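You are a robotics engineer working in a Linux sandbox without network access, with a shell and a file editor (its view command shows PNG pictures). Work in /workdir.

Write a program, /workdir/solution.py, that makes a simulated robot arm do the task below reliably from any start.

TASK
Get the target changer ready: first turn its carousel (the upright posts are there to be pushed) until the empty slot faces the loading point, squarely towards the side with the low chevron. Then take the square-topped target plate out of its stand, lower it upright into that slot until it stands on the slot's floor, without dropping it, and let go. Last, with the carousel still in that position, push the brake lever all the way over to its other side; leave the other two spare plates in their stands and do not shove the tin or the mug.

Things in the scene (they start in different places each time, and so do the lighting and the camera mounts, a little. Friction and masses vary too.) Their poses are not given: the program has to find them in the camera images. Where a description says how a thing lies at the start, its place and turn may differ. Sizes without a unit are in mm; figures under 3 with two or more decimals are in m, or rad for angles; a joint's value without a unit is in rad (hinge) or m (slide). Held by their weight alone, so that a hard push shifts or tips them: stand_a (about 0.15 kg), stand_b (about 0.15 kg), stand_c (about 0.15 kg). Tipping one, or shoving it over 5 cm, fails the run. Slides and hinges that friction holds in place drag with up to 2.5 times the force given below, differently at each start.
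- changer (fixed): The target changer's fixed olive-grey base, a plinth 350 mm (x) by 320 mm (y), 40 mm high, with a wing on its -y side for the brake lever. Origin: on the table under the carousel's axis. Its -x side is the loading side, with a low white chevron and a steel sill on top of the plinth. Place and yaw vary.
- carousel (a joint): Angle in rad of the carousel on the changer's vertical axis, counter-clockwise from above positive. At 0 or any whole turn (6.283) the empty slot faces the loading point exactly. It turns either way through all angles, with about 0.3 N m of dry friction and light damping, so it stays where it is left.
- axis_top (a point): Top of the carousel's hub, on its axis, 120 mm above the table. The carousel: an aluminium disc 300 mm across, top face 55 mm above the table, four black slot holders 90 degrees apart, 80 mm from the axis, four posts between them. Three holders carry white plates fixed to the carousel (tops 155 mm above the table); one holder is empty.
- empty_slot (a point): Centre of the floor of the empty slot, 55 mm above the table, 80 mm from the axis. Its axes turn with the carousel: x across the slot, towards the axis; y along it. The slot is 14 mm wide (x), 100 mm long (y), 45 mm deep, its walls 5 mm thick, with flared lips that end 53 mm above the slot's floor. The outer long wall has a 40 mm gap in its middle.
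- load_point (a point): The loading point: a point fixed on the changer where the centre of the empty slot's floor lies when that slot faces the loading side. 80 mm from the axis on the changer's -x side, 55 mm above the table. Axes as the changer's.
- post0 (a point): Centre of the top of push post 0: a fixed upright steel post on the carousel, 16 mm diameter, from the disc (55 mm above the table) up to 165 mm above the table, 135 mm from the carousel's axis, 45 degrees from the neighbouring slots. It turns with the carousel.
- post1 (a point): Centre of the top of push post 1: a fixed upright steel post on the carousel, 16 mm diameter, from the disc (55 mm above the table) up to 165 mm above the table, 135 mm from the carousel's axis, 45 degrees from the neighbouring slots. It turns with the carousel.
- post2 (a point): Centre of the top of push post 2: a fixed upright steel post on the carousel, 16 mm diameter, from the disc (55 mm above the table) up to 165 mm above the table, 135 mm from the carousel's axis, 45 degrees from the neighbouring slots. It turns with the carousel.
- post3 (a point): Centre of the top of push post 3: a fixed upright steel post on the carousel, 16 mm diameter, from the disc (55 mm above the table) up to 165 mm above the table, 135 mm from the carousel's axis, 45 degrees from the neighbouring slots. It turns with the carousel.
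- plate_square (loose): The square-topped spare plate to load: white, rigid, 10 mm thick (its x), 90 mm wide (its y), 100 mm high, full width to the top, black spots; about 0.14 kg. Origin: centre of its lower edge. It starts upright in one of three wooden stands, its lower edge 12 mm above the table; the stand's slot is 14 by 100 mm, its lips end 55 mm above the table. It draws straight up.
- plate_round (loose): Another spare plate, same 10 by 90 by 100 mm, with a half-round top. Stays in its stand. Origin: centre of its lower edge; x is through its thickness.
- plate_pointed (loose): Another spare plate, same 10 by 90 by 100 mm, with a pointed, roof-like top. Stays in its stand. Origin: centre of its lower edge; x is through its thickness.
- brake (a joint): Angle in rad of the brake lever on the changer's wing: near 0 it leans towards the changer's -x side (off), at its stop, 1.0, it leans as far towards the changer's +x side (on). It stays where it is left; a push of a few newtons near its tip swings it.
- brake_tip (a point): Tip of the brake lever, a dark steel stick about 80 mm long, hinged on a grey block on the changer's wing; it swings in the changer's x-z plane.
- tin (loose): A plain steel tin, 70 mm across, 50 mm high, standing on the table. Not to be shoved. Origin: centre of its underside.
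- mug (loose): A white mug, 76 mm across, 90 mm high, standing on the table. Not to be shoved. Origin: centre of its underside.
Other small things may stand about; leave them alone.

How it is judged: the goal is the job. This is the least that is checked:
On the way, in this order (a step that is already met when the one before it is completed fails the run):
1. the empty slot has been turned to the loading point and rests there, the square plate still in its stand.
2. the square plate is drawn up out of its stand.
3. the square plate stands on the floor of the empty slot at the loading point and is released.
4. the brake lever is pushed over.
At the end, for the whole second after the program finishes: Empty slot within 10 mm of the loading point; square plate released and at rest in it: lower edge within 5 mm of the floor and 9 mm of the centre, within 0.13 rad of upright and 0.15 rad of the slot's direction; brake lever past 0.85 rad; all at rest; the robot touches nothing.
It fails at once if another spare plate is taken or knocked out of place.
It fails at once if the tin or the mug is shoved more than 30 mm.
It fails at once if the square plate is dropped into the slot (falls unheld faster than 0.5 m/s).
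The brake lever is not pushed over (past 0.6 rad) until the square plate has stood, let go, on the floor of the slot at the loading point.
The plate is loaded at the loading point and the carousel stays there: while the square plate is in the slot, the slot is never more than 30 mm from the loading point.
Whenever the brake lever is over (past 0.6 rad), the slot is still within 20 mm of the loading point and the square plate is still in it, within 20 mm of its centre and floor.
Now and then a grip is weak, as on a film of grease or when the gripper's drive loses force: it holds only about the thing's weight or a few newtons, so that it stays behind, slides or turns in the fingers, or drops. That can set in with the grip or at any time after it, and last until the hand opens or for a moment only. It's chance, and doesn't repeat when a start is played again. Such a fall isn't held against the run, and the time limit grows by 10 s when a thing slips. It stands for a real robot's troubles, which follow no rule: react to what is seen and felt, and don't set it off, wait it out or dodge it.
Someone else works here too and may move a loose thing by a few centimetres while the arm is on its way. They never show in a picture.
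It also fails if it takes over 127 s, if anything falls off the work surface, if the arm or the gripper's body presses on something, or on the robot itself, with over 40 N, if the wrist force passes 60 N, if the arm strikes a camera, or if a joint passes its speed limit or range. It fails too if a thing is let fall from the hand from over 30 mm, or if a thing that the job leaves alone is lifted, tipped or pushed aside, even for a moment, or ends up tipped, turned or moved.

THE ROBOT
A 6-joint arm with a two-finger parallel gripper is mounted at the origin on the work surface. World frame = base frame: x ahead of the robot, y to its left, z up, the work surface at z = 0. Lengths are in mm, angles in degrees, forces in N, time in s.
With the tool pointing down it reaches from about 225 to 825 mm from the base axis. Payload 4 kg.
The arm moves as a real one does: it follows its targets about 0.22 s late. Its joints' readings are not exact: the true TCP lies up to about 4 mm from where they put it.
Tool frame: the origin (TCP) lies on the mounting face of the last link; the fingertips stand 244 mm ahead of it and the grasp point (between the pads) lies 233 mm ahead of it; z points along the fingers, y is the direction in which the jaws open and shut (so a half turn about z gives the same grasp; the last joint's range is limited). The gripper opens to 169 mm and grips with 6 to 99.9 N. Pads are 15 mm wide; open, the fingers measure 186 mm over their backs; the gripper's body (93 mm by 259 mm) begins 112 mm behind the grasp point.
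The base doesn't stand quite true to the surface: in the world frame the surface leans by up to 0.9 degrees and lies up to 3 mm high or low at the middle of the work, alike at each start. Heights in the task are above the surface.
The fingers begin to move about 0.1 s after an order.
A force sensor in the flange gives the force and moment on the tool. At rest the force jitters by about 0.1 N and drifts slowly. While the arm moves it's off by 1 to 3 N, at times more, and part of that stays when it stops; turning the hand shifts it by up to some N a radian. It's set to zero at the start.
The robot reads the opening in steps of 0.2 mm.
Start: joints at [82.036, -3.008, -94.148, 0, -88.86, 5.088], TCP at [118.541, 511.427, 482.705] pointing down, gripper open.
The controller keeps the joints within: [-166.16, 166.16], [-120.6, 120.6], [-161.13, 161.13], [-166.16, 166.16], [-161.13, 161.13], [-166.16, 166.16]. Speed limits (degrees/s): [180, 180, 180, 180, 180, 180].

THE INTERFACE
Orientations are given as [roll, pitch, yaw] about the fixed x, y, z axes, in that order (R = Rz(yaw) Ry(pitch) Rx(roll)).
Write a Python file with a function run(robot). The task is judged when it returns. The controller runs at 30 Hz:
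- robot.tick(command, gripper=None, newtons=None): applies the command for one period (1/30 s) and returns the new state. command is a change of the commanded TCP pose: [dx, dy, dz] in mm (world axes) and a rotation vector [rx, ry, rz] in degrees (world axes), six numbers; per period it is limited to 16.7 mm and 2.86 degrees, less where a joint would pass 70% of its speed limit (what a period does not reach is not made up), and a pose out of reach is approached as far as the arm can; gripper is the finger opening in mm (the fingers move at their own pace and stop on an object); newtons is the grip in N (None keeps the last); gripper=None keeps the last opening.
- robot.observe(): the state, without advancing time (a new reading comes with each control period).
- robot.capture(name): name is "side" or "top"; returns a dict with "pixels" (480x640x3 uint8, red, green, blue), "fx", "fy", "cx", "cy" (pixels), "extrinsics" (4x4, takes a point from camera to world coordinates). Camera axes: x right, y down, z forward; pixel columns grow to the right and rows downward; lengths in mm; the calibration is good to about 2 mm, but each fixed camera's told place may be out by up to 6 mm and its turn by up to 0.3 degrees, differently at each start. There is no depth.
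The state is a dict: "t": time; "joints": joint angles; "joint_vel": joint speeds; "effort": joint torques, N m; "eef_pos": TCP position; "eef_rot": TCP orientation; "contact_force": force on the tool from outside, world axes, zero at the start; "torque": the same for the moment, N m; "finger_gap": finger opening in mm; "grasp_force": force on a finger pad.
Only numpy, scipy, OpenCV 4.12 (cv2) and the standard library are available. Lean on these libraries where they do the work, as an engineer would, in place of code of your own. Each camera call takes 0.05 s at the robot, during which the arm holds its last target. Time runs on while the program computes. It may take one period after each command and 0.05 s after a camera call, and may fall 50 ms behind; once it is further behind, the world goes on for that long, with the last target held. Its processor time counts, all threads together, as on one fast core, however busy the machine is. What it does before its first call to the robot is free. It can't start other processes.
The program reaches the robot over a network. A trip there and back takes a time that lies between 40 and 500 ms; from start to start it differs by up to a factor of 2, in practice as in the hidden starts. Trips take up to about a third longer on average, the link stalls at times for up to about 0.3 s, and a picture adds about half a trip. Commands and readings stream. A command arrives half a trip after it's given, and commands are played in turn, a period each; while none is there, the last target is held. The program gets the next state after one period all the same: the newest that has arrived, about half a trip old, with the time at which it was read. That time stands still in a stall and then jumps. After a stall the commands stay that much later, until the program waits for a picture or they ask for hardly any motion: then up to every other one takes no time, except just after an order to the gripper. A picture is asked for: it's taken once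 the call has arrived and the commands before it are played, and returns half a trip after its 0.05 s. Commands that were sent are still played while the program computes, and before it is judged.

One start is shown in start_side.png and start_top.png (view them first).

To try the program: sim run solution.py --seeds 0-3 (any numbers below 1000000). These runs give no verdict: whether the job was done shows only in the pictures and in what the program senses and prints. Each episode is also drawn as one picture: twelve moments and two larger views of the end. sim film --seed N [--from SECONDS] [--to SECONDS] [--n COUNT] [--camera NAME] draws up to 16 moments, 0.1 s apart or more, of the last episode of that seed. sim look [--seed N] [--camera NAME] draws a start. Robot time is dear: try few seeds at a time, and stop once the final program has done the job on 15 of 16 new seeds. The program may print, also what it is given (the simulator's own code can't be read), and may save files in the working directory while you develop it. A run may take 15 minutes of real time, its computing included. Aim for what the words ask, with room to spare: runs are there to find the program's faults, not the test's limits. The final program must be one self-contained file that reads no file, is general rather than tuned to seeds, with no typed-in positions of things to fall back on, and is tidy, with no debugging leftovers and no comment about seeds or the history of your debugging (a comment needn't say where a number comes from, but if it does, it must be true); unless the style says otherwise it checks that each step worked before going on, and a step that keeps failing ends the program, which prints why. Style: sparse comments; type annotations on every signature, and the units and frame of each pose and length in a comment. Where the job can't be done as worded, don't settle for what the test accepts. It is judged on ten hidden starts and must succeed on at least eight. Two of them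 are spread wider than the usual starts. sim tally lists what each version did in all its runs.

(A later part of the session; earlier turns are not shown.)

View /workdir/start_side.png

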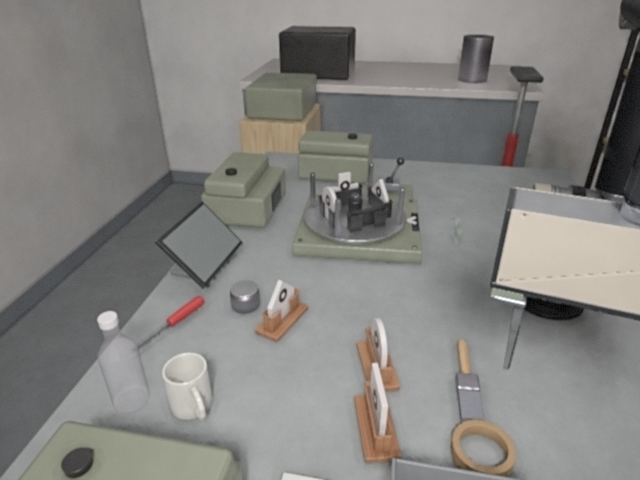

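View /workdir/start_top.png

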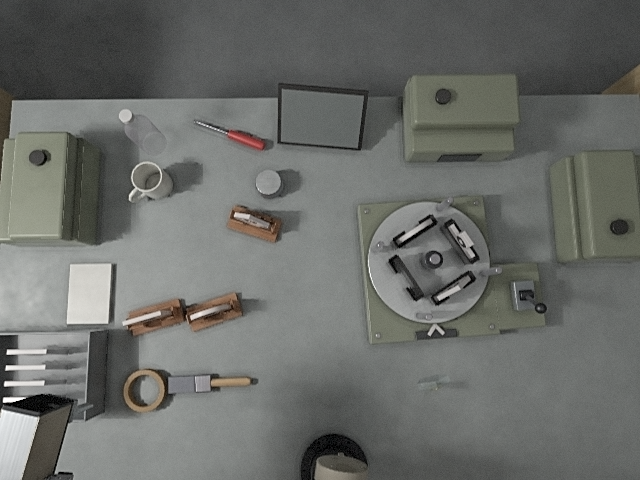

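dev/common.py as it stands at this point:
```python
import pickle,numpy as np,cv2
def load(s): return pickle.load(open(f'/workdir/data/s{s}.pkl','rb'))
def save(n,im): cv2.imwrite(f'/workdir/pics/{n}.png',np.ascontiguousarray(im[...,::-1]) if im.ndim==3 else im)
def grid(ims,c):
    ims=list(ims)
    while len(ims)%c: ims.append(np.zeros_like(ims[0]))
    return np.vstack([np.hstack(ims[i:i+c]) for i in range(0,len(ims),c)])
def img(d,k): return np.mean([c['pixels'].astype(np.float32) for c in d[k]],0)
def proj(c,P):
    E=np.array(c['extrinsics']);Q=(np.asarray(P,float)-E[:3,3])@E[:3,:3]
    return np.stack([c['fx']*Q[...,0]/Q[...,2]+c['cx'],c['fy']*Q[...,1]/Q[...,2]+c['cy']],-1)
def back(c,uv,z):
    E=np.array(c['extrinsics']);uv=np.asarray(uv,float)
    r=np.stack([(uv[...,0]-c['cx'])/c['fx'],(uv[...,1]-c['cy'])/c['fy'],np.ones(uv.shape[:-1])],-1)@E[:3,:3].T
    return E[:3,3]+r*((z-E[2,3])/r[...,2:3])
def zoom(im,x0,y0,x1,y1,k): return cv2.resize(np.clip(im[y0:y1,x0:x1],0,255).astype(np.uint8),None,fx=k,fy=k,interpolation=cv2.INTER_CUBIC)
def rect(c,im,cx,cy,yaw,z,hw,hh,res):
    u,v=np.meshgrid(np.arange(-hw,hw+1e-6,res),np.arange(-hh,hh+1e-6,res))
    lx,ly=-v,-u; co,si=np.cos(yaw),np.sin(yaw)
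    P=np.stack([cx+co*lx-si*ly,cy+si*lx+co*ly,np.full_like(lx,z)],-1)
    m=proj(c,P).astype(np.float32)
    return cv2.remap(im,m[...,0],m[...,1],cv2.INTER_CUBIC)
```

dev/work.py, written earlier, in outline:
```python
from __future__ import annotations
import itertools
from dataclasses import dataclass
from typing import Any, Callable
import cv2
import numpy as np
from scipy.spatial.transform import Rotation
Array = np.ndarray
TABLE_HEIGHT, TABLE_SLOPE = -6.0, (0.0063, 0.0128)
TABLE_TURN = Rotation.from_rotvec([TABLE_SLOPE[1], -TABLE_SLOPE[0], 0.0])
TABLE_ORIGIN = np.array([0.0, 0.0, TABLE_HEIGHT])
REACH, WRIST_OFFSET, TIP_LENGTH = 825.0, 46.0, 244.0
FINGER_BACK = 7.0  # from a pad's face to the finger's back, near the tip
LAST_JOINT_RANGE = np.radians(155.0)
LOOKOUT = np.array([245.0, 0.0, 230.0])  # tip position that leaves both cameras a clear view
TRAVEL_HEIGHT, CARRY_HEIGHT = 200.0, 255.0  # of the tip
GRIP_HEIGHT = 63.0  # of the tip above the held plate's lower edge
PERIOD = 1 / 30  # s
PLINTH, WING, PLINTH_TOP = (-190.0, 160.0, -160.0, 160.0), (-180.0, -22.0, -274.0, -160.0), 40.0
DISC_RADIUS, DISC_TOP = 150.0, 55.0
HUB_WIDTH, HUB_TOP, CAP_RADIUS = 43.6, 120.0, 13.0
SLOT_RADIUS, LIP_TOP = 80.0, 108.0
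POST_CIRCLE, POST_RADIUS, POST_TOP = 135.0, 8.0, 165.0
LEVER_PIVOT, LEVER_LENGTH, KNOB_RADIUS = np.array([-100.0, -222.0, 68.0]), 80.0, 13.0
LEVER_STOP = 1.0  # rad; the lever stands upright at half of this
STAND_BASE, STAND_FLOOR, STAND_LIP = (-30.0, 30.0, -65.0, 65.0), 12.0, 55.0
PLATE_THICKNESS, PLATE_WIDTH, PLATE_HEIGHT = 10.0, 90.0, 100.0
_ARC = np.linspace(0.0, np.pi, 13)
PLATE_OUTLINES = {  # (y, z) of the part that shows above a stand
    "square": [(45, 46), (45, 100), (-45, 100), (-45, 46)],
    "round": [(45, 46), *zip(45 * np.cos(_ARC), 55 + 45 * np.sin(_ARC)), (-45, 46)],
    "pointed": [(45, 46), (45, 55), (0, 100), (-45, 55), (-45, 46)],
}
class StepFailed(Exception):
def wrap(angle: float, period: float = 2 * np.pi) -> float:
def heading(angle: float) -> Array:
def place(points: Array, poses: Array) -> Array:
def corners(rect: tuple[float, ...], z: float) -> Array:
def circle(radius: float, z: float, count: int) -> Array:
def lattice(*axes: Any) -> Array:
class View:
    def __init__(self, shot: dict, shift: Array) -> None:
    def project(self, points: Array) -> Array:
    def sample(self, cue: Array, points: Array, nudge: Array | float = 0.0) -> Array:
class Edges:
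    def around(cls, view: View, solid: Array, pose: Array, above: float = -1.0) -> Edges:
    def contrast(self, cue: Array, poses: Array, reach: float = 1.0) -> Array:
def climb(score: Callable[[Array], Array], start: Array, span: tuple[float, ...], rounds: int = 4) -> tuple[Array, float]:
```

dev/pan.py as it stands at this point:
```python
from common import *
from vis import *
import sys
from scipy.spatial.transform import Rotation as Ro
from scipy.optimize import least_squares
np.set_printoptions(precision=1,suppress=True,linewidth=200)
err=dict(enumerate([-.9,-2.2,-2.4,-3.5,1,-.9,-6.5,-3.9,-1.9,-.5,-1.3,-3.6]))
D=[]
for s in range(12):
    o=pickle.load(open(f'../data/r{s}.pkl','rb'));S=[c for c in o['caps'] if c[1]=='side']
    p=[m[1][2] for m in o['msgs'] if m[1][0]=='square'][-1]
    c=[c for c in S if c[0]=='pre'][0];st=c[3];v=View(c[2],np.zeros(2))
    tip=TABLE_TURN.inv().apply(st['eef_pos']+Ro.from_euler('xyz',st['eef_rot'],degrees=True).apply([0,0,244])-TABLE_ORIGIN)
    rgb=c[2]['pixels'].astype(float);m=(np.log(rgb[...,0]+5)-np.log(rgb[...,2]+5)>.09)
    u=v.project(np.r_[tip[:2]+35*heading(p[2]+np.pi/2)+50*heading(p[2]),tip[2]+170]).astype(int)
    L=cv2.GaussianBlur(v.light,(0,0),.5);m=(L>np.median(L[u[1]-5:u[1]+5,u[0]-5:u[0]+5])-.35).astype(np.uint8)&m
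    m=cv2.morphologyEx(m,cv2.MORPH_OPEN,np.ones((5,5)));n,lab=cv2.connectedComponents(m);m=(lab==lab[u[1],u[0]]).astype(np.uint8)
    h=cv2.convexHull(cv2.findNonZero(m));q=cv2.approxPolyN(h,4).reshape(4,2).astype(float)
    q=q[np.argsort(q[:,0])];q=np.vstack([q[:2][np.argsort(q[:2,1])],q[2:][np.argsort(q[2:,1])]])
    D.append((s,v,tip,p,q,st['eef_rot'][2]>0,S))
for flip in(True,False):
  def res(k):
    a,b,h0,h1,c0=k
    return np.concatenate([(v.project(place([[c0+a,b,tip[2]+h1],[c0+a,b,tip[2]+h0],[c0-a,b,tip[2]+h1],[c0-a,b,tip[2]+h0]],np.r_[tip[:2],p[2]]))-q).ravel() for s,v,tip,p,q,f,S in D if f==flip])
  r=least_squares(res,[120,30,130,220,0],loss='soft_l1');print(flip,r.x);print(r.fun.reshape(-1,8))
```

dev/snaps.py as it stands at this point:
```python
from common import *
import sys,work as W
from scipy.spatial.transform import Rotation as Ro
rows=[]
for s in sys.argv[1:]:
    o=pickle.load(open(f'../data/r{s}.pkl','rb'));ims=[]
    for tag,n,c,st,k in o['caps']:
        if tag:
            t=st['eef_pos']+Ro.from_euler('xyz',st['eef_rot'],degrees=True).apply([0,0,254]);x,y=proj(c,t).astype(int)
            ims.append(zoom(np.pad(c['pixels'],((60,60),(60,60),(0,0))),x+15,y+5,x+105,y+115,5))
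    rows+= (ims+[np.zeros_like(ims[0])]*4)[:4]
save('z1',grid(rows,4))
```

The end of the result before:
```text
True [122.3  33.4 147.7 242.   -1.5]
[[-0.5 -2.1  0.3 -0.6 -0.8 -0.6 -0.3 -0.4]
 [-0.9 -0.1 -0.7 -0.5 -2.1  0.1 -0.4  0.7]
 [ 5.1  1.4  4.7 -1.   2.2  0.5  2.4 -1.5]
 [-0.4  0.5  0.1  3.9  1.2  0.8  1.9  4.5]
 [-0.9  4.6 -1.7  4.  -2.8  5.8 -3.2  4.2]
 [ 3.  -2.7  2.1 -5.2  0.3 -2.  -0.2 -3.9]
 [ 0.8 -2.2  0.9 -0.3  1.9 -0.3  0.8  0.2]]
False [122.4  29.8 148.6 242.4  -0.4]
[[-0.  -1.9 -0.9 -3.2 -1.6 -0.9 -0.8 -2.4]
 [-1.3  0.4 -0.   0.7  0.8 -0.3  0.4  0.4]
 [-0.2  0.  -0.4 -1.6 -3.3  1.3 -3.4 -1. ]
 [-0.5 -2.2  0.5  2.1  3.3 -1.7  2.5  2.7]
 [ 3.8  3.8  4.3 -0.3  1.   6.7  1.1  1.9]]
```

```bash
cd /workdir/dev; cat >> pan.py <<'E'
print()
for a,b,h0,h1 in[(122.3,31,148,242),(122.3,28,148,242),(123.5,31,147,243)]:
  E=[]
  for s,v,tip,p,q,f,S in D:
    c=S[1];st=c[3];v=View(c[2],np.zeros(2))
    tip=TABLE_TURN.inv().apply(st['eef_pos']+Ro.from_euler('xyz',st['eef_rot'],degrees=True).apply([0,0,244])-TABLE_ORIGIN)
    hand=np.r_[tip[:2],p[2]];pts=lattice([-a,a],[b],[tip[2]+h0,tip[2]+h1])
    e=Edges.around(v,pts,hand)
    r=climb(lambda P:np.tanh(e.contrast(v.light,P,4)/.5).mean(-1),hand,(15,30,0),2)[0]
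    seen,w=climb(lambda P:np.tanh(e.contrast(v.light,P,1.5)/.8).mean(-1),r,(5,9,0))
    du=(v.project(place(pts,seen))-v.project(place(pts,hand))).mean(0);v.centre+=du
    pl,w2=fit_plate(v,'square',p,(8,12,0))
    d=pl-p;lat=d[:2]@heading(p[2]);lon=d[:2]@heading(p[2]+np.pi/2);hl=(tip[:2]-p[:2])@heading(p[2])
    E.append(-lat-err[s])
    if b==31 and a<123:print(s,f,du,round(w,2),round(w2,2),'pred',round(-lat,1),'meas',err[s],'lon',round(lon,1),'settle',round(hl,1))
  print(np.array(E),np.mean(E),np.std(E))
E
python3 pan.py | tail -16
```

```text

0 True [-1.2 -1.6] 0.38 0.88 pred 3.8 meas -0.9 lon 17.8 settle 0.1
1 True [-2.3 -4.4] 0.37 0.54 pred 9.8 meas -2.2 lon 17.3 settle -0.0
2 True [-6.3 -4.4] 0.36 0.55 pred 11.6 meas -2.4 lon 17.6 settle -0.0
3 True [-4. -7.] 0.38 0.91 pred 4.1 meas -3.5 lon 21.3 settle -0.7
4 False [-2.6 -4.3] 0.3 0.4 pred 12.1 meas 1 lon 18.2 settle -0.1
5 False [ 3.9 -6.1] 0.32 0.43 pred -1.3 meas -0.9 lon 18.7 settle 0.1
6 False [-1.4 -4.7] 0.37 0.64 pred -3.5 meas -6.5 lon 18.0 settle -0.1
7 False [-4.6 -5.3] 0.31 0.71 pred 8.4 meas -3.9 lon 19.8 settle -0.5
8 True [  8.1 -10.2] 0.3 0.71 pred -10.7 meas -1.9 lon 15.6 settle -0.8
9 True [ 0.8 -0.7] 0.34 0.39 pred 4.9 meas -0.5 lon 18.2 settle -0.0
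10 True [-3.  -3.1] 0.29 0.66 pred 5.0 meas -1.3 lon 17.7 settle -0.0
11 False [-6.9 -9. ] 0.28 0.68 pred 3.4 meas -3.6 lon 18.0 settle 0.1
[ 4.7 12.  14.   7.6 11.1 -0.4  3.  12.3 -8.8  5.4  6.3  7. ] 6.1740079659004286 6.052877390206014
[ 4.7 12.6 14.4  7.5 11.7  0.2 -7.6 12.3  5.1  5.5  6.3 -9.5] 5.265850883288235 7.315888125202963
[ 1.6 11.6  2.7  6.3  0.9  0.7  2.3 11.8  4.1  7.4  5.5  5.7] 5.054081525411929 3.633823623604207
```

```bash
cd /workdir/dev; sed -i "s/    c=S\[1\];st=c\[3\];v=View/    c=S[2];st=c[3];v=View/; s/;v.centre+=du/;v=View(S[0][2],np.zeros(2));v.centre+=du/" pan.py; python3 pan.py | tail -16
```

```text

0 True [0.6 1.9] 0.54 0.87 pred 1.1 meas -0.9 lon 3.1 settle 0.1
1 True [1.  0.9] 0.39 0.57 pred -3.1 meas -2.2 lon -1.2 settle 0.1
2 True [-2.8  1.5] 0.46 0.56 pred -2.2 meas -2.4 lon 4.3 settle 0.0
3 True [-0.9 -0.3] 0.38 0.91 pred 1.1 meas -3.5 lon -0.9 settle -0.7
4 False [0.7 1.3] 0.45 0.47 pred 0.8 meas 1 lon 7.0 settle 0.0
5 False [ 0.5 -0. ] 0.34 0.46 pred -0.1 meas -0.9 lon 1.0 settle 0.1
6 False [1.5 0.6] 0.41 0.67 pred -5.2 meas -6.5 lon 4.5 settle -0.0
7 False [-0.9 -0.2] 0.38 0.72 pred -2.3 meas -3.9 lon 2.3 settle -0.4
8 True [ 2.1 -2.9] 0.31 0.73 pred 1.1 meas -1.9 lon 3.9 settle -0.7
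9 True [-0.9  4.4] 0.48 0.41 pred 0.7 meas -0.5 lon 1.5 settle 0.0
10 True [-0.   2.1] 0.35 0.69 pred 0.7 meas -1.3 lon 6.9 settle 0.1
11 False [-3. -2.] 0.28 0.78 pred -0.7 meas -3.6 lon 5.0 settle -0.1
[ 2.  -0.9  0.2  4.6 -0.2  0.8  1.3  1.6  3.   1.2  2.   2.9] 1.5263700500522939 1.4623251088893159
[ 1.8 -0.5  0.3  4.5 -0.2  0.4  1.4  2.3  2.9  1.5  2.3  2.9] 1.6419827475114304 1.4121159016055076
[2.  0.2 0.9 2.  0.  1.2 0.3 1.8 0.9 1.6 1.7 1.5] 1.180451425782354 0.673480916176501
```

```bash
cd /workdir/dev; python3 - <<'E'
s=open('pan.py').read();s=s[:s.index('for flip in')]
s+='''
def one(item,a,b,h0,h1):
    s,v,tip,p,q,f,S=item
    hand=np.r_[tip[:2],p[2]];pts=lattice([-a,a],[b],[tip[2]+h0,tip[2]+h1])
    e=Edges.around(v,pts,hand)
    r=climb(lambda P:np.tanh(e.contrast(v.light,P,3)/.5).mean(-1),hand,(15,30,0),3)[0]
    seen,w=climb(lambda P:np.tanh(e.contrast(v.light,P,1.2)/.8).mean(-1),r,(5,9,0))
    return (v.project(place(pts,seen))-v.project(place(pts,hand))).mean(0),w,v.project(place(pts,seen))
for a in(123,124,125,126,127):
    print(a,[np.mean([one(i,a,31,195-h/2,195+h/2)[1] for i in D]).round(2).item() for h in(92,94,96,98,100,102)])
'''
open('pan2.py','w').write(s)
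E
python3 pan2.py
```

```text
123 [0.36, 0.37, 0.41, 0.45, 0.46, 0.43]
124 [0.38, 0.4, 0.44, 0.48, 0.49, 0.46]
125 [0.37, 0.4, 0.45, 0.5, 0.51, 0.48]
126 [0.34, 0.37, 0.43, 0.48, 0.5, 0.47]
127 [0.31, 0.34, 0.41, 0.46, 0.47, 0.45]
```

```bash
cd /workdir/dev; python3 - <<'E'
s=open('pan2.py').read();s=s[:s.index('for a in(123')]
s+='''
for b,hc in[(31,195),(34,195),(28,195),(31,193)]:
  E=[];ims=[];Lo=[];DU=[]
  for i in D:
    du,w,uv=one(i,125,b,hc-49.5,hc+49.5);s,v,tip,p,q,f,S=i
    v=View(S[0][2],np.zeros(2));v.centre+=du;pl,w2=fit_plate(v,'square',p,(8,12,0));d=pl-p
    E.append(-d[:2]@heading(p[2])-err[s]);Lo.append(d[:2]@heading(p[2]+np.pi/2));DU.append(du)
    x,y=uv.mean(0).astype(int);z=zoom(np.pad(S[2][2]['pixels'],((200,200),(200,200),(0,0))),x+90,y+140,x+310,y+260,2)
    for q in (uv-[x-110,y-60]+.5)*2: cv2.circle(z,(int(q[0]),int(q[1])),2,(255,0,0),-1)
    ims.append(z)
  print(b,hc,np.array(E),np.mean(E).round(2),np.std(E).round(2),np.array(Lo),np.mean(DU,0))
save('z1',grid(ims,4))
'''
open('pan3.py','w').write(s)
E
python3 pan3.py
```

View /workdir/pics/z1.png

```text
31 195 [ 1.7  0.2  1.5  1.3  0.5  2.  -0.1  1.8  0.2  2.1  1.7  1.2] 1.17 0.73 [6.1 3.4 5.9 2.4 8.9 4.8 6.9 4.6 6.3 3.8 8.4 8.6] [ 0.2 -0.3]
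34 195 [1.9 0.3 1.2 1.5 0.2 1.8 0.3 1.9 0.5 1.9 1.6 1. ] 1.17 0.67 [ 8.3  6.6  8.5  5.9 11.3  7.5 10.1  8.   9.2  6.7 11.2 11.4] [ 0.2 -1.2]
28 195 [ 1.8  0.2  1.7  1.6  0.3  1.9 -0.2  2.1  0.2  2.3  1.6  0.9] 1.18 0.83 [ 3.   0.4  3.1 -1.2  5.5  1.9  4.5  2.   3.6  1.4  5.6  5.6] [0.1 0.6]
31 193 [ 1.6  1.7  2.6  1.1  1.6  2.9 -0.7  2.9  0.   3.7  1.3  0.9] 1.63 1.21 [ 8.8  6.4  8.7  4.5 11.9  7.9  9.8  8.6  8.7  6.3 11.6 10.6] [ 0.1 -1.2]
```

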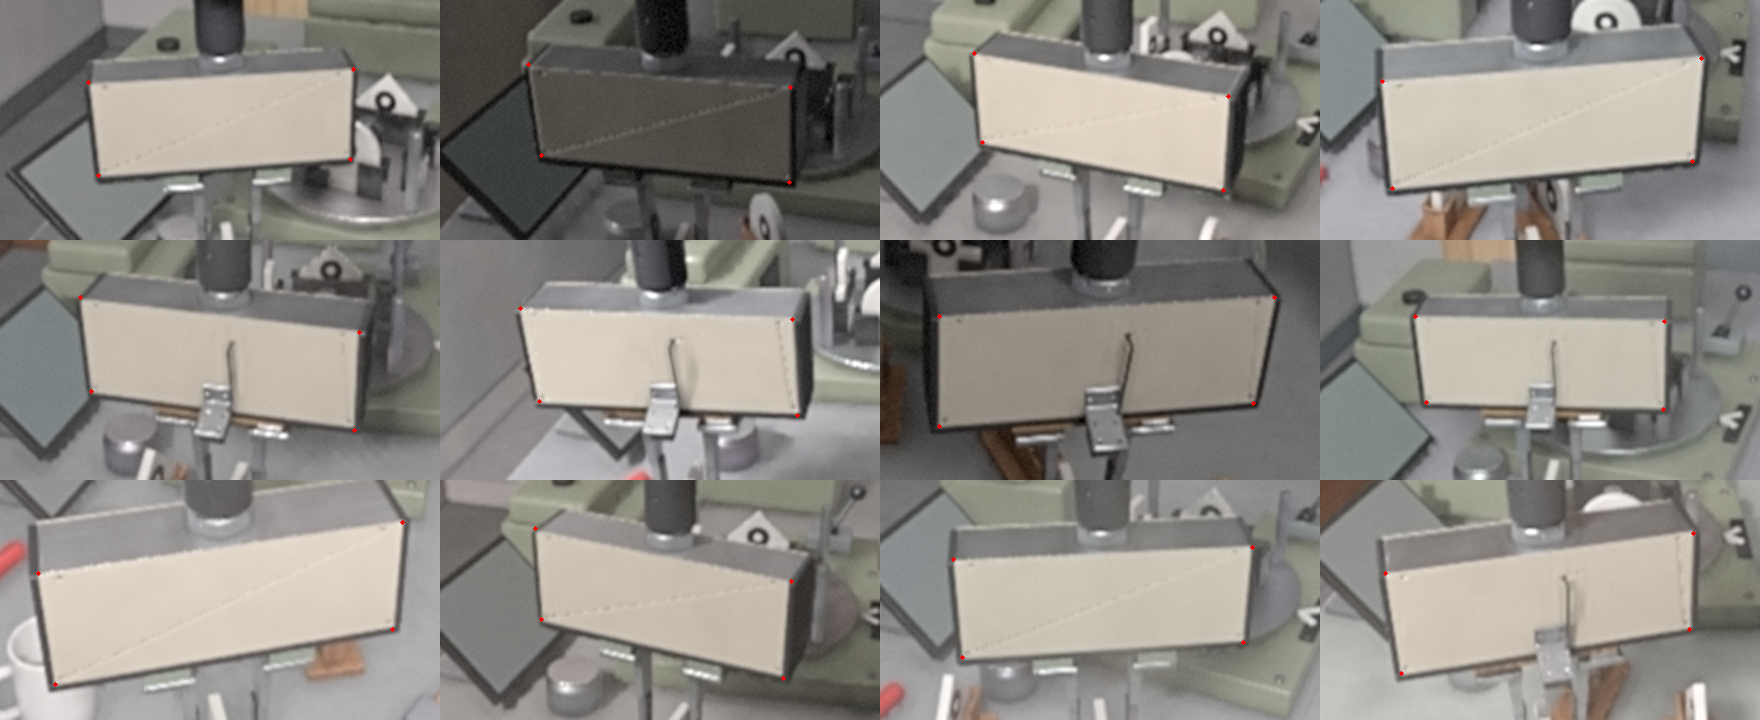

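```bash
cd /workdir/dev; python3 - <<'E'
from common import *
for s in (0,3,8):
  o=pickle.load(open(f'../data/r{s}.pkl','rb'))
  for st in (o['caps'][0][3],o['log'][0],o['log'][8]): print(st['t'],st['eef_pos'].round(2),st['eef_rot'].round(2))
s=open('pan2.py').read();s=s[:s.index('for a in(123')]
s+='''
for b,hc in[(31,195),(31,196.5),(29,196)]:
  E=[];W=[];Lo=[]
  for i in D:
    du,w,uv=one(i,125,b,hc-49.5,hc+49.5);s,v,tip,p,q,f,S=i
    v=View(S[0][2],np.zeros(2));v.centre+=du;pl,w2=fit_plate(v,'square',p,(8,12,0));d=pl-p
    r=p[:2]-v.eye[:2];n=np.array([-r[1],r[0]])/np.linalg.norm(r);d=n*(d[:2]@n)
    E.append(-d@heading(p[2])-err[s]);W.append(w*10);Lo.append(d@heading(p[2]+np.pi/2))
  print(b,hc,np.array(E),np.mean(E).round(2),np.std(E).round(2),np.array(W),np.array(Lo))
'''
exec(s)
E
```

```text
0.4 [118.02 511.74 482.52] [-1.7979e+02 -8.0000e-02  7.6950e+01]
0.6667 [118.02 511.75 482.52] [-1.7979e+02 -8.0000e-02  7.6950e+01]
0.975 [118.01 511.74 482.53] [-1.7979e+02 -8.0000e-02  7.6950e+01]
0.3583 [118.02 511.74 482.52] [-1.7979e+02 -8.0000e-02  7.6950e+01]
0.6417 [118.01 511.74 482.53] [-1.7979e+02 -8.0000e-02  7.6950e+01]
0.8833 [118.02 511.75 482.52] [-1.7979e+02 -8.0000e-02  7.6950e+01]
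0.375 [118.   511.74 482.53] [-1.7979e+02 -8.0000e-02  7.6950e+01]
0.5583 [118.03 511.75 482.55] [-1.7979e+02 -8.0000e-02  7.6950e+01]
0.825 [118.02 511.75 482.53] [-1.7979e+02 -8.0000e-02  7.6950e+01]
31 195 [ 2.  -0.6 -0.4  1.7 -2.3  0.3  2.4  1.1  1.2  0.4  2.4  2.4] 0.89 1.4 [5.4 5.5 5.9 5.4 5.  4.6 6.  5.  4.4 4.6 4.6 4.4] [ 0.1  1.   1.1 -0.3  0.4  0.2 -1.3  0.5 -0.1  0.   0.1 -0.2]
31 196.5 [ 2.1 -0.5 -0.5  1.7 -2.6  0.3  2.9  1.2  1.1  0.1  2.1  2.2] 0.85 1.49 [5.  5.6 5.9 5.6 4.9 4.7 6.1 5.  4.5 4.5 4.6 4.5] [ 0.1  0.9  1.1 -0.3  0.5  0.2 -1.1  0.5 -0.1  0.2  0.1 -0.2]
29 196 [ 1.9  0.3  0.3  1.4 -1.8  1.1  2.1  1.6  1.   1.2  2.   2.1] 1.1 1.07 [5.2 5.6 5.9 5.6 4.9 4.7 6.  5.  4.5 4.5 4.6 4.4] [ 0.1  0.7  0.8 -0.3  0.3 -0.1 -1.4  0.4 -0.1 -0.3  0.1 -0.2]
```

```bash
cd /workdir; mkdir -p looks; time (for s in $(seq 100 179); do f=$(sim look --seed $s --camera top | awk '{print $2}'); mv $f looks/t$s.png; done); cd dev; cat > t3.py <<'E'
from common import *
import work as W
from work import *
np.set_printoptions(precision=2,suppress=True,linewidth=200)
c0=dict(load(0)['top'][0]);Es=np.mean([load(s)['top'][0]['extrinsics'] for s in range(24)],0);u,_,v=np.linalg.svd(Es[:3,:3]);Es[:3,:3]=u@v;c0['extrinsics']=Es
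mp=W.match_plan;last=[]
def m2(*a):
    r=mp(*a);last.append(r[1].max());return r
W.match_plan=m2;dbg=[];W.DBG=lambda *a:dbg.append(a)
R=[];ims=[]
for s in range(100,180):
    c0['pixels']=cv2.imread(f'../looks/t{s}.png')[...,::-1];top=View(c0,np.zeros(2));last.clear()
    ch=find_changer(top);hub=find_hub(top,ch);d=np.linalg.norm(hub-ch[:2]);ch[:2]=hub;a,m=find_slot(top,hub);find_lever(top,ch);st=find_stands(top)
    q=[fit_stand(top,p,(1,1,.01))[1] for p in st]
    e=fit_top_edge(top,np.r_[hub+80*heading(a),a],155)[1]
    R.append([last[0],d,m,*dbg[-1][1:],min(q),e,*ch[:2],np.degrees(ch[2]),min(p[0] for p in st),max(p[0] for p in st),min(p[1] for p in st),max(p[1] for p in st),np.degrees(max(abs(wrap(p[2],np.pi)) for p in st))])
    z=c0['pixels'].copy()
    for p in st: cv2.polylines(z,[top.project(place(corners(STAND_BASE,12),p)).round().astype(np.int32)],True,(0,255,255),1)
    cv2.circle(z,tuple(top.project(np.r_[hub+80*heading(a),100]).round().astype(int).tolist()),5,(255,0,0),-1)
    ims.append(cv2.resize(z[130:390,90:560],None,fx=.55,fy=.55,interpolation=cv2.INTER_AREA))
R=np.array(R);print('chg dhub slotm leverq ang off standq emptyq x y yaw sxmin sxmax symin symax syaw');print(R.min(0));print(np.median(R,0));print(R.max(0));print(100+R.argmin(0))
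save('z1',grid(ims,8))
E
python3 t3.py
```

View /workdir/pics/z1.png

```text
chg dhub slotm leverq ang off standq emptyq x y yaw sxmin sxmax symin symax syaw
[   0.48    0.      0.15    0.53   -0.06   -5.      0.19    0.14  490.43 -270.45  -14.43  324.    500.4    77.    278.8     7.04]
[   0.69    2.15    0.71    0.9     0.04    0.      0.56    0.29  544.65 -150.44   -1.48  433.7   623.98  194.24  392.68   20.7 ]
[  0.76   8.89   1.05   0.96   0.14   5.     0.81   0.59 618.37   1.12  13.79 549.2  752.   341.2  487.36  48.72]
[143 153 106 116 143 101 144 100 177 115 140 159 176 141 171 110]

real	3m22.133s
user	0m2.726s
sys	0m0.725s
```

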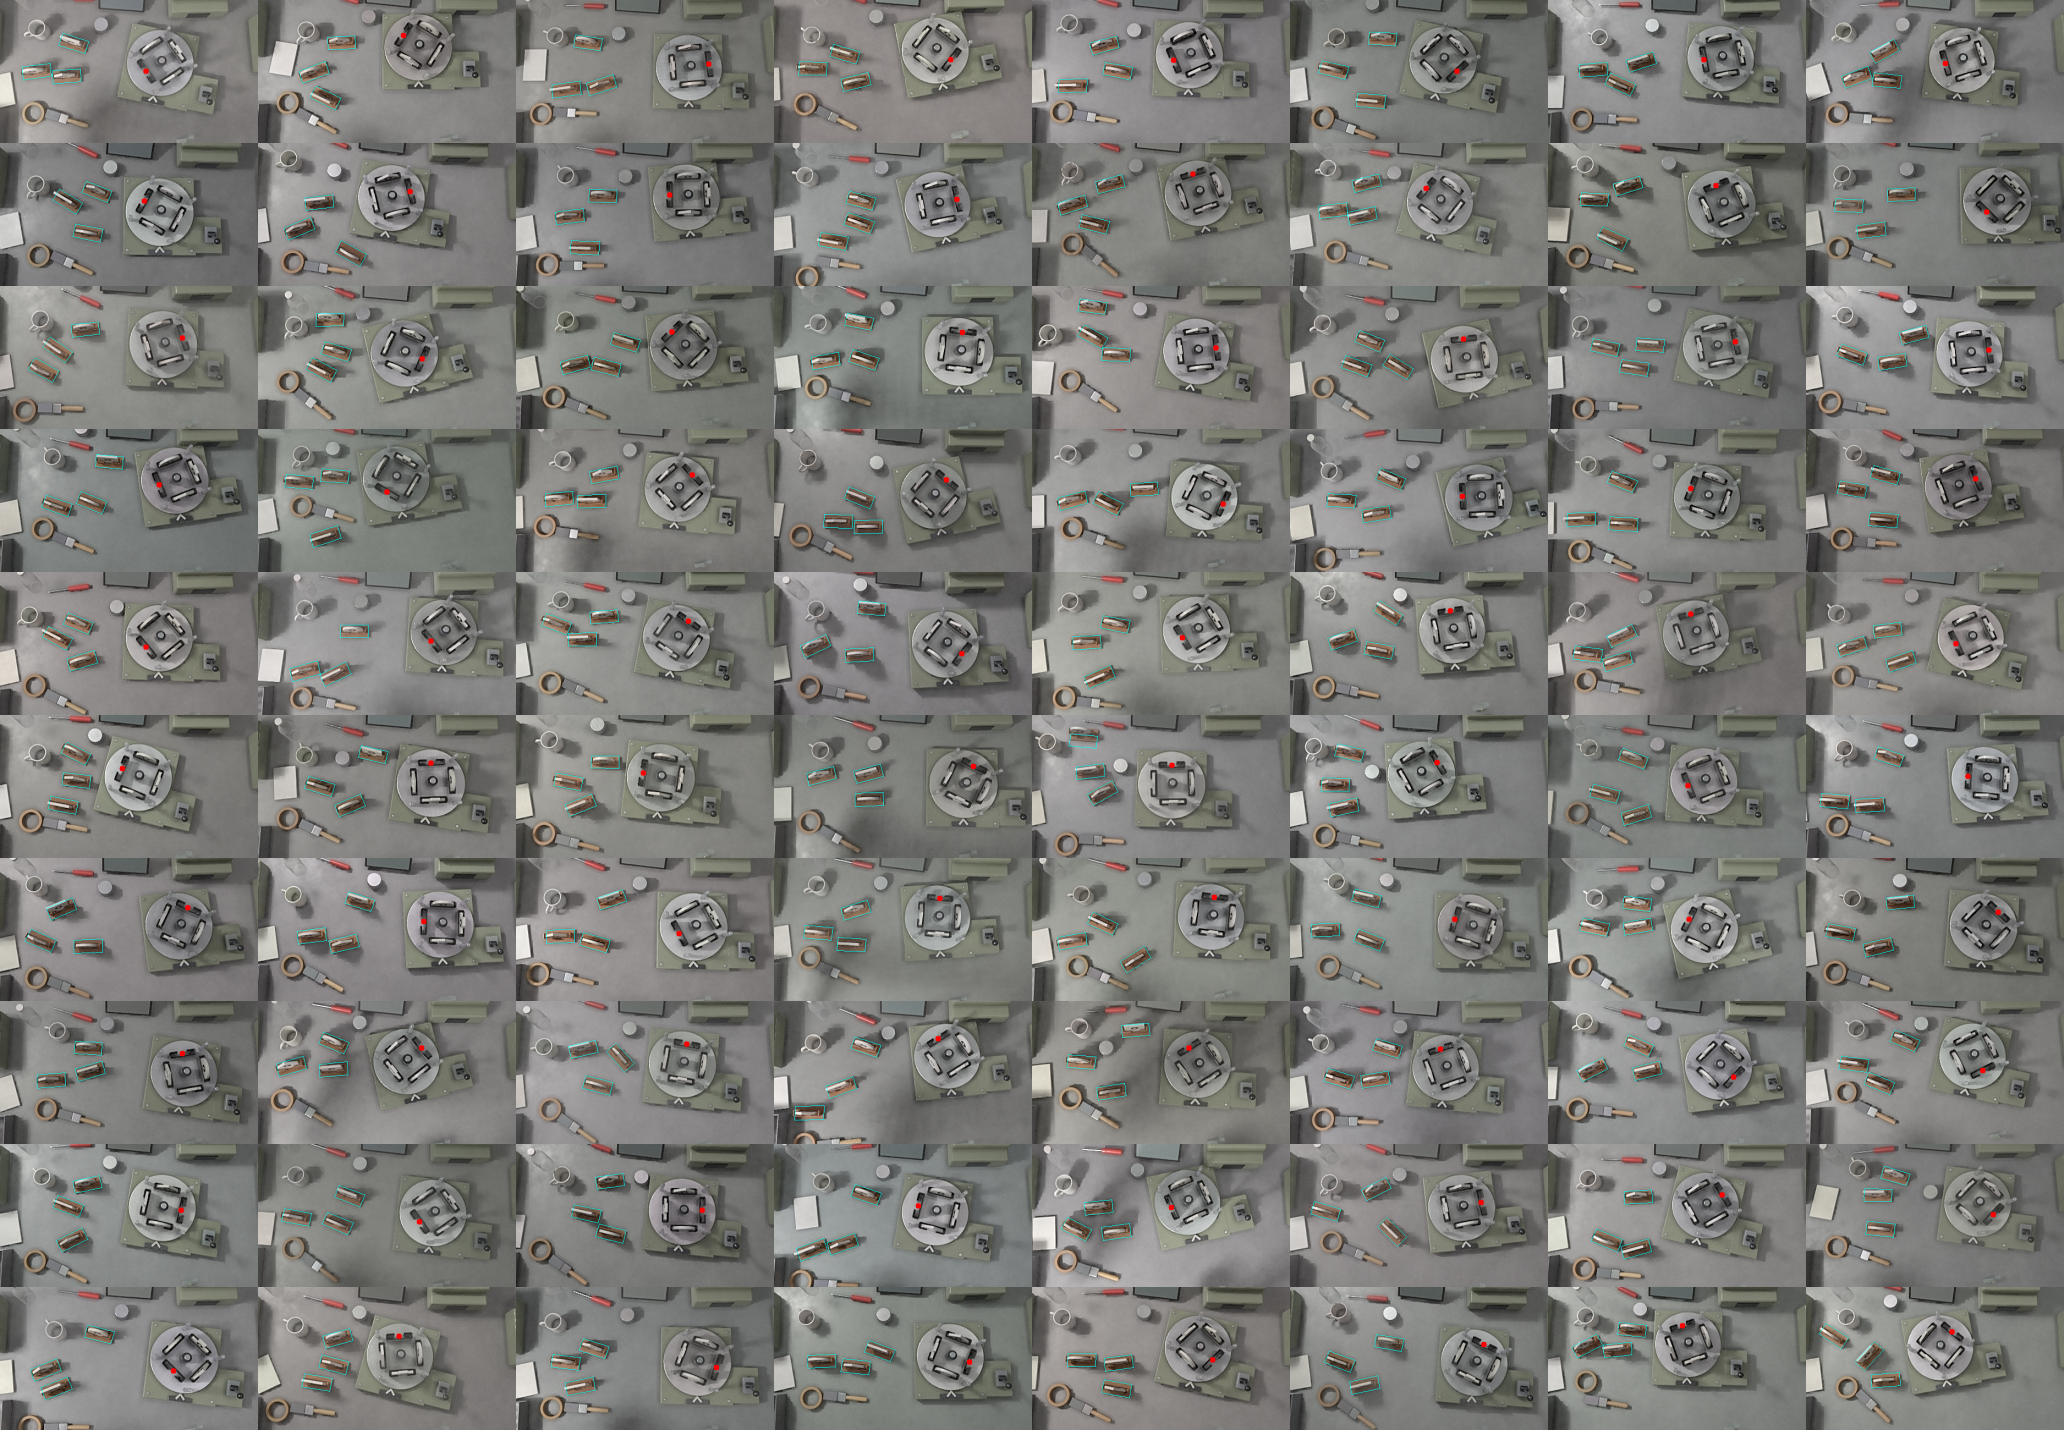

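```bash
cd /workdir/dev; cat > t4.py <<'E'
exec(open('t3.py').read().split('R=[];ims')[0])
V={}
for s in range(100,180):
    c0['pixels']=cv2.imread(f'../looks/t{s}.png')[...,::-1];V[s]=(View(c0,np.zeros(2)),c0['pixels'])
for s in range(24): c=load(s)['top'][0];V[s]=(View(c,np.zeros(2)),c['pixels'])
Q=[];M=[];H=[]
for s,(top,px) in V.items():
    for p in find_stands(top): Q.append((fit_stand(top,p,(1,1,.01))[1],s,p))
    ch=find_changer(top);hub=find_hub(top,ch);a,m=find_slot(top,hub);H.append((np.linalg.norm(hub-ch[:2]).round(1),s))
    poses=lattice(hub[:1],hub[1:],a+np.arange(4)*np.pi/2);r=[]
    for pts in (lattice([-2,2],np.r_[-38:-21:4,22:39:4],[112,120]),lattice([-2,2],np.r_[-42:-25:4,26:43:4],[108,114]),lattice([-3,0,3],np.r_[-42:-29:3,30:43:3],[112,118]),lattice([-2,2],np.r_[-42:-21:4,22:43:4],[112,120,128])):
        x=top.sample(top.light,place(pts+[80,0,0],poses))
        for f in (x.mean(-1),np.percentile(x,75,axis=-1),np.median(x,axis=-1)): r.append(f[1:].min()-f[0])
    M.append(r)
M=np.array(M);print(np.sort(M,0)[:4]);print(sorted(H)[-6:])
Q.sort(key=lambda q:q[0]);ims=[]
for q,s,p in Q[:12]:
    top,px=V[s];x,y=top.project(np.r_[p[:2],30]).astype(int);z=zoom(px,x-45,y-35,x+45,y+35,4);w=zoom(np.dstack([top.wood*255]*3),x-45,y-35,x+45,y+35,4)
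    cv2.polylines(z,[((top.project(place(corners(STAND_BASE,12),p))-[x-45,y-35]+.5)*4).round().astype(np.int32)],True,(0,255,255),1);cv2.putText(z,f'{s} {q:.2f}',(5,20),0,.6,(255,255,0));ims.append(np.vstack([z,w]))
save('z1',grid(ims,6))
E
python3 t4.py
```

View /workdir/pics/z1.png

```text
[[0.15 0.07 0.15 0.19 0.04 0.22 0.31 0.24 0.35 0.28 0.25 0.34]
 [0.23 0.14 0.18 0.3  0.29 0.26 0.42 0.44 0.4  0.38 0.26 0.4 ]
 [0.3  0.15 0.24 0.35 0.31 0.31 0.43 0.45 0.45 0.42 0.37 0.4 ]
 [0.33 0.15 0.29 0.35 0.32 0.34 0.46 0.45 0.45 0.44 0.4  0.4 ]]
[(np.float64(5.0), 116), (np.float64(5.3), 124), (np.float64(6.1), 136), (np.float64(7.2), 143), (np.float64(8.3), 114), (np.float64(8.9), 119)]
```

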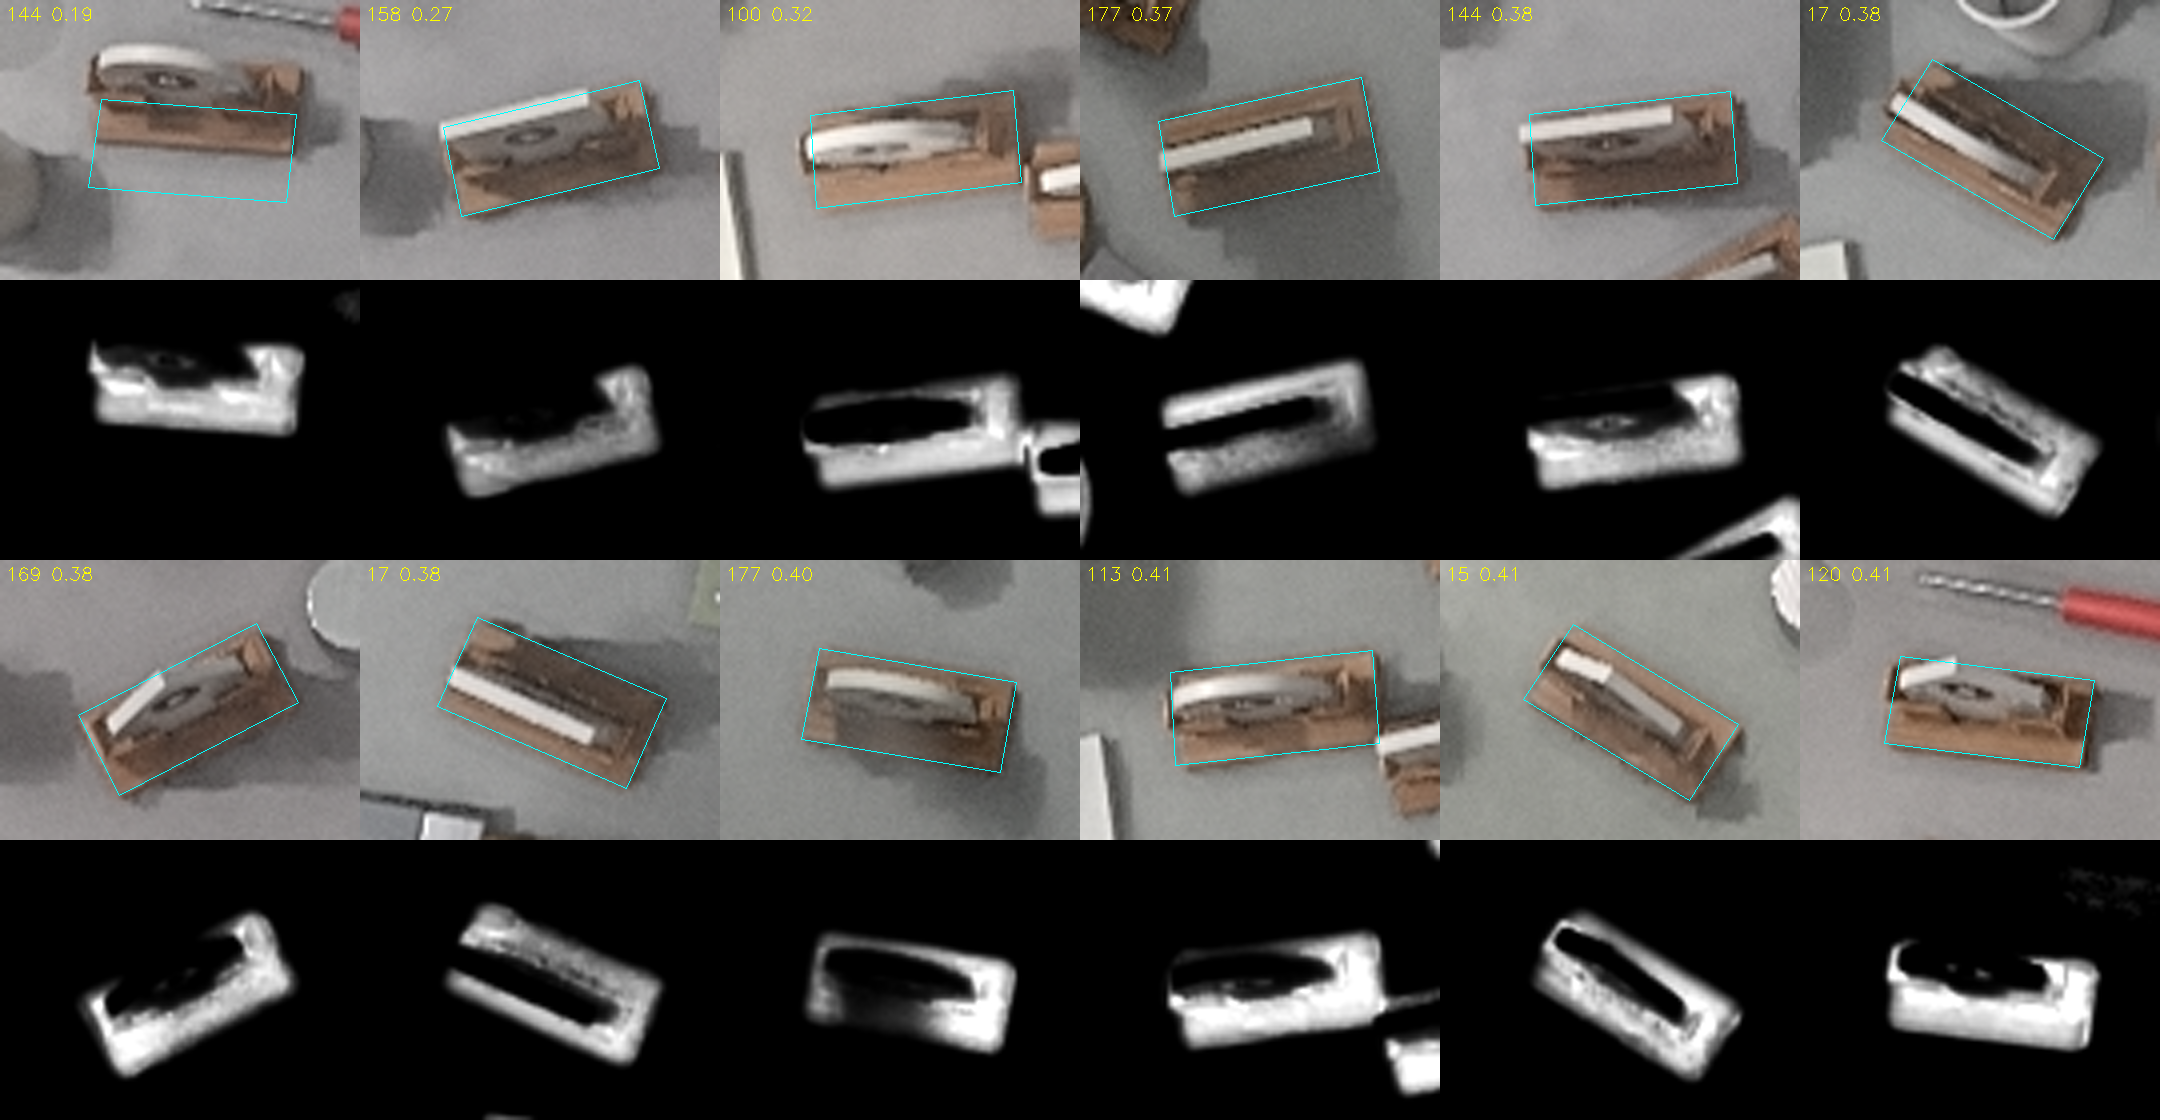

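```bash
cd /workdir/dev; cat > t5.py <<'E'
exec(open('t3.py').read().split('R=[];ims')[0])
ims=[]
for s in (119,114,143,136):
    c0['pixels']=px=cv2.imread(f'../looks/t{s}.png')[...,::-1];top=View(c0,np.zeros(2));ch=find_changer(top);hub=find_hub(top,ch)
    x,y=top.project(np.r_[ch[:2],30]).astype(int);z=zoom(px,x-85,y-80,x+115,y+100,2.5);w=zoom(np.dstack([top.olive*255]*3),x-85,y-80,x+115,y+100,2.5)
    for P in(place(corners(PLINTH,40),ch),place(circle(150,55,40),ch),place(circle(13,120,20),np.r_[hub,0])):cv2.polylines(z,[((top.project(P)-[x-85,y-80]+.5)*2.5).round().astype(np.int32)],True,(0,255,255),1)
    ims.append(np.vstack([z,w]))
save('z1',grid(ims,4))
E
python3 t5.py
```

View /workdir/pics/z1.png

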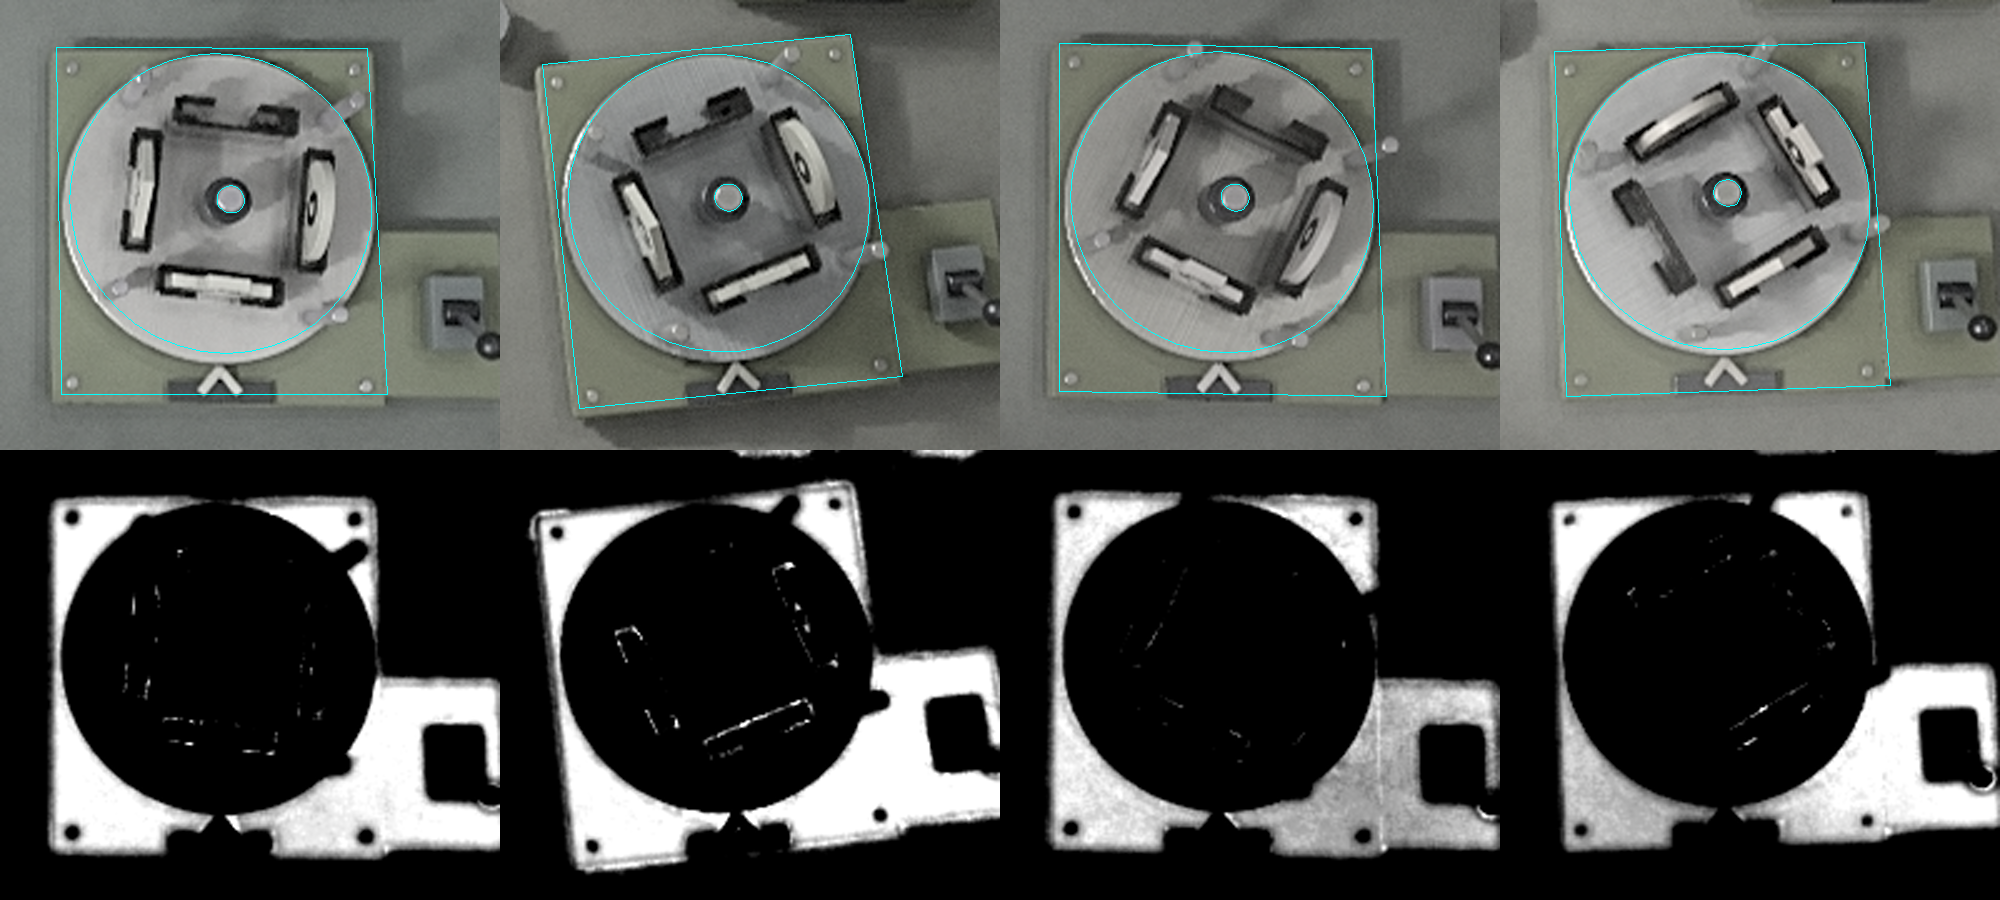

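```bash
cd /workdir/dev; python3 - <<'E'
from common import *
import work as W
from work import *
W.DBG=lambda *a:print('      ',a[1],round(a[-1],2))
for s in (0,1,3,4,5,7,8,9,10,11):
    o=pickle.load(open(f'../data/r{s}.pkl','rb'));T=[View(c[2],np.zeros(2)) for c in o['caps'] if c[1]=='top'];S=[View(c[2],np.zeros(2)) for c in o['caps'] if c[1]=='side']
    ch=find_changer(T[0]);hub=find_hub(T[0],ch);a,_=find_slot(T[1],hub);sl=np.r_[hub+80*heading(a),a];r=[]
    for t in T[1:3]:
        p,q=fit_top_edge(t,sl,155);x=t.sample(t.light,place(lattice([0],np.arange(-40,41,4),[155]),p));r+=[q,np.percentile(x,15)]
    print(s,np.round(r,2),np.degrees(wrap(find_slot(T[2],hub)[0]-a,np.pi/2)).round(1))
    try: find_square_plate(T[2],S[-1]);print('BAD')
    except StepFailed: pass
E
```

```text
0 [ 0.59 -0.35  0.8   0.42] 0.0
       [0.12, -0.55, -0.72] 0.35
1 [ 0.25 -0.71  0.9   0.54] 0.2
       [0.11, -0.33, -0.63] 0.37
3 [ 0.57 -0.46  0.92  0.4 ] 0.2
       [-0.14, -0.28, -0.69] 0.24
4 [ 0.63 -0.42  0.91  0.38] 0.2
       [-0.05, -0.49, -0.98] 0.28
5 [ 0.52 -0.87  0.92  0.5 ] 0.0
       [0.07, -0.31, -0.75] 0.3
7 [ 0.44 -0.6   0.78  0.39] 0.2
       [0.18, -0.49, -0.95] 0.31
8 [ 0.59 -0.37  0.88  0.39] 0.2
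       [0.08, -0.4, -0.5] 0.3
9 [ 0.55 -0.6   0.91  0.43] 0.0
       [0.21, -0.39, -0.5] 0.35
10 [ 0.51 -0.28  0.88  0.47] 0.0
       [0.03, -0.44, -0.71] 0.25
11 [ 0.31 -0.85  0.92  0.42] 0.0
       [-0.02, -0.32, -0.6] 0.27
```

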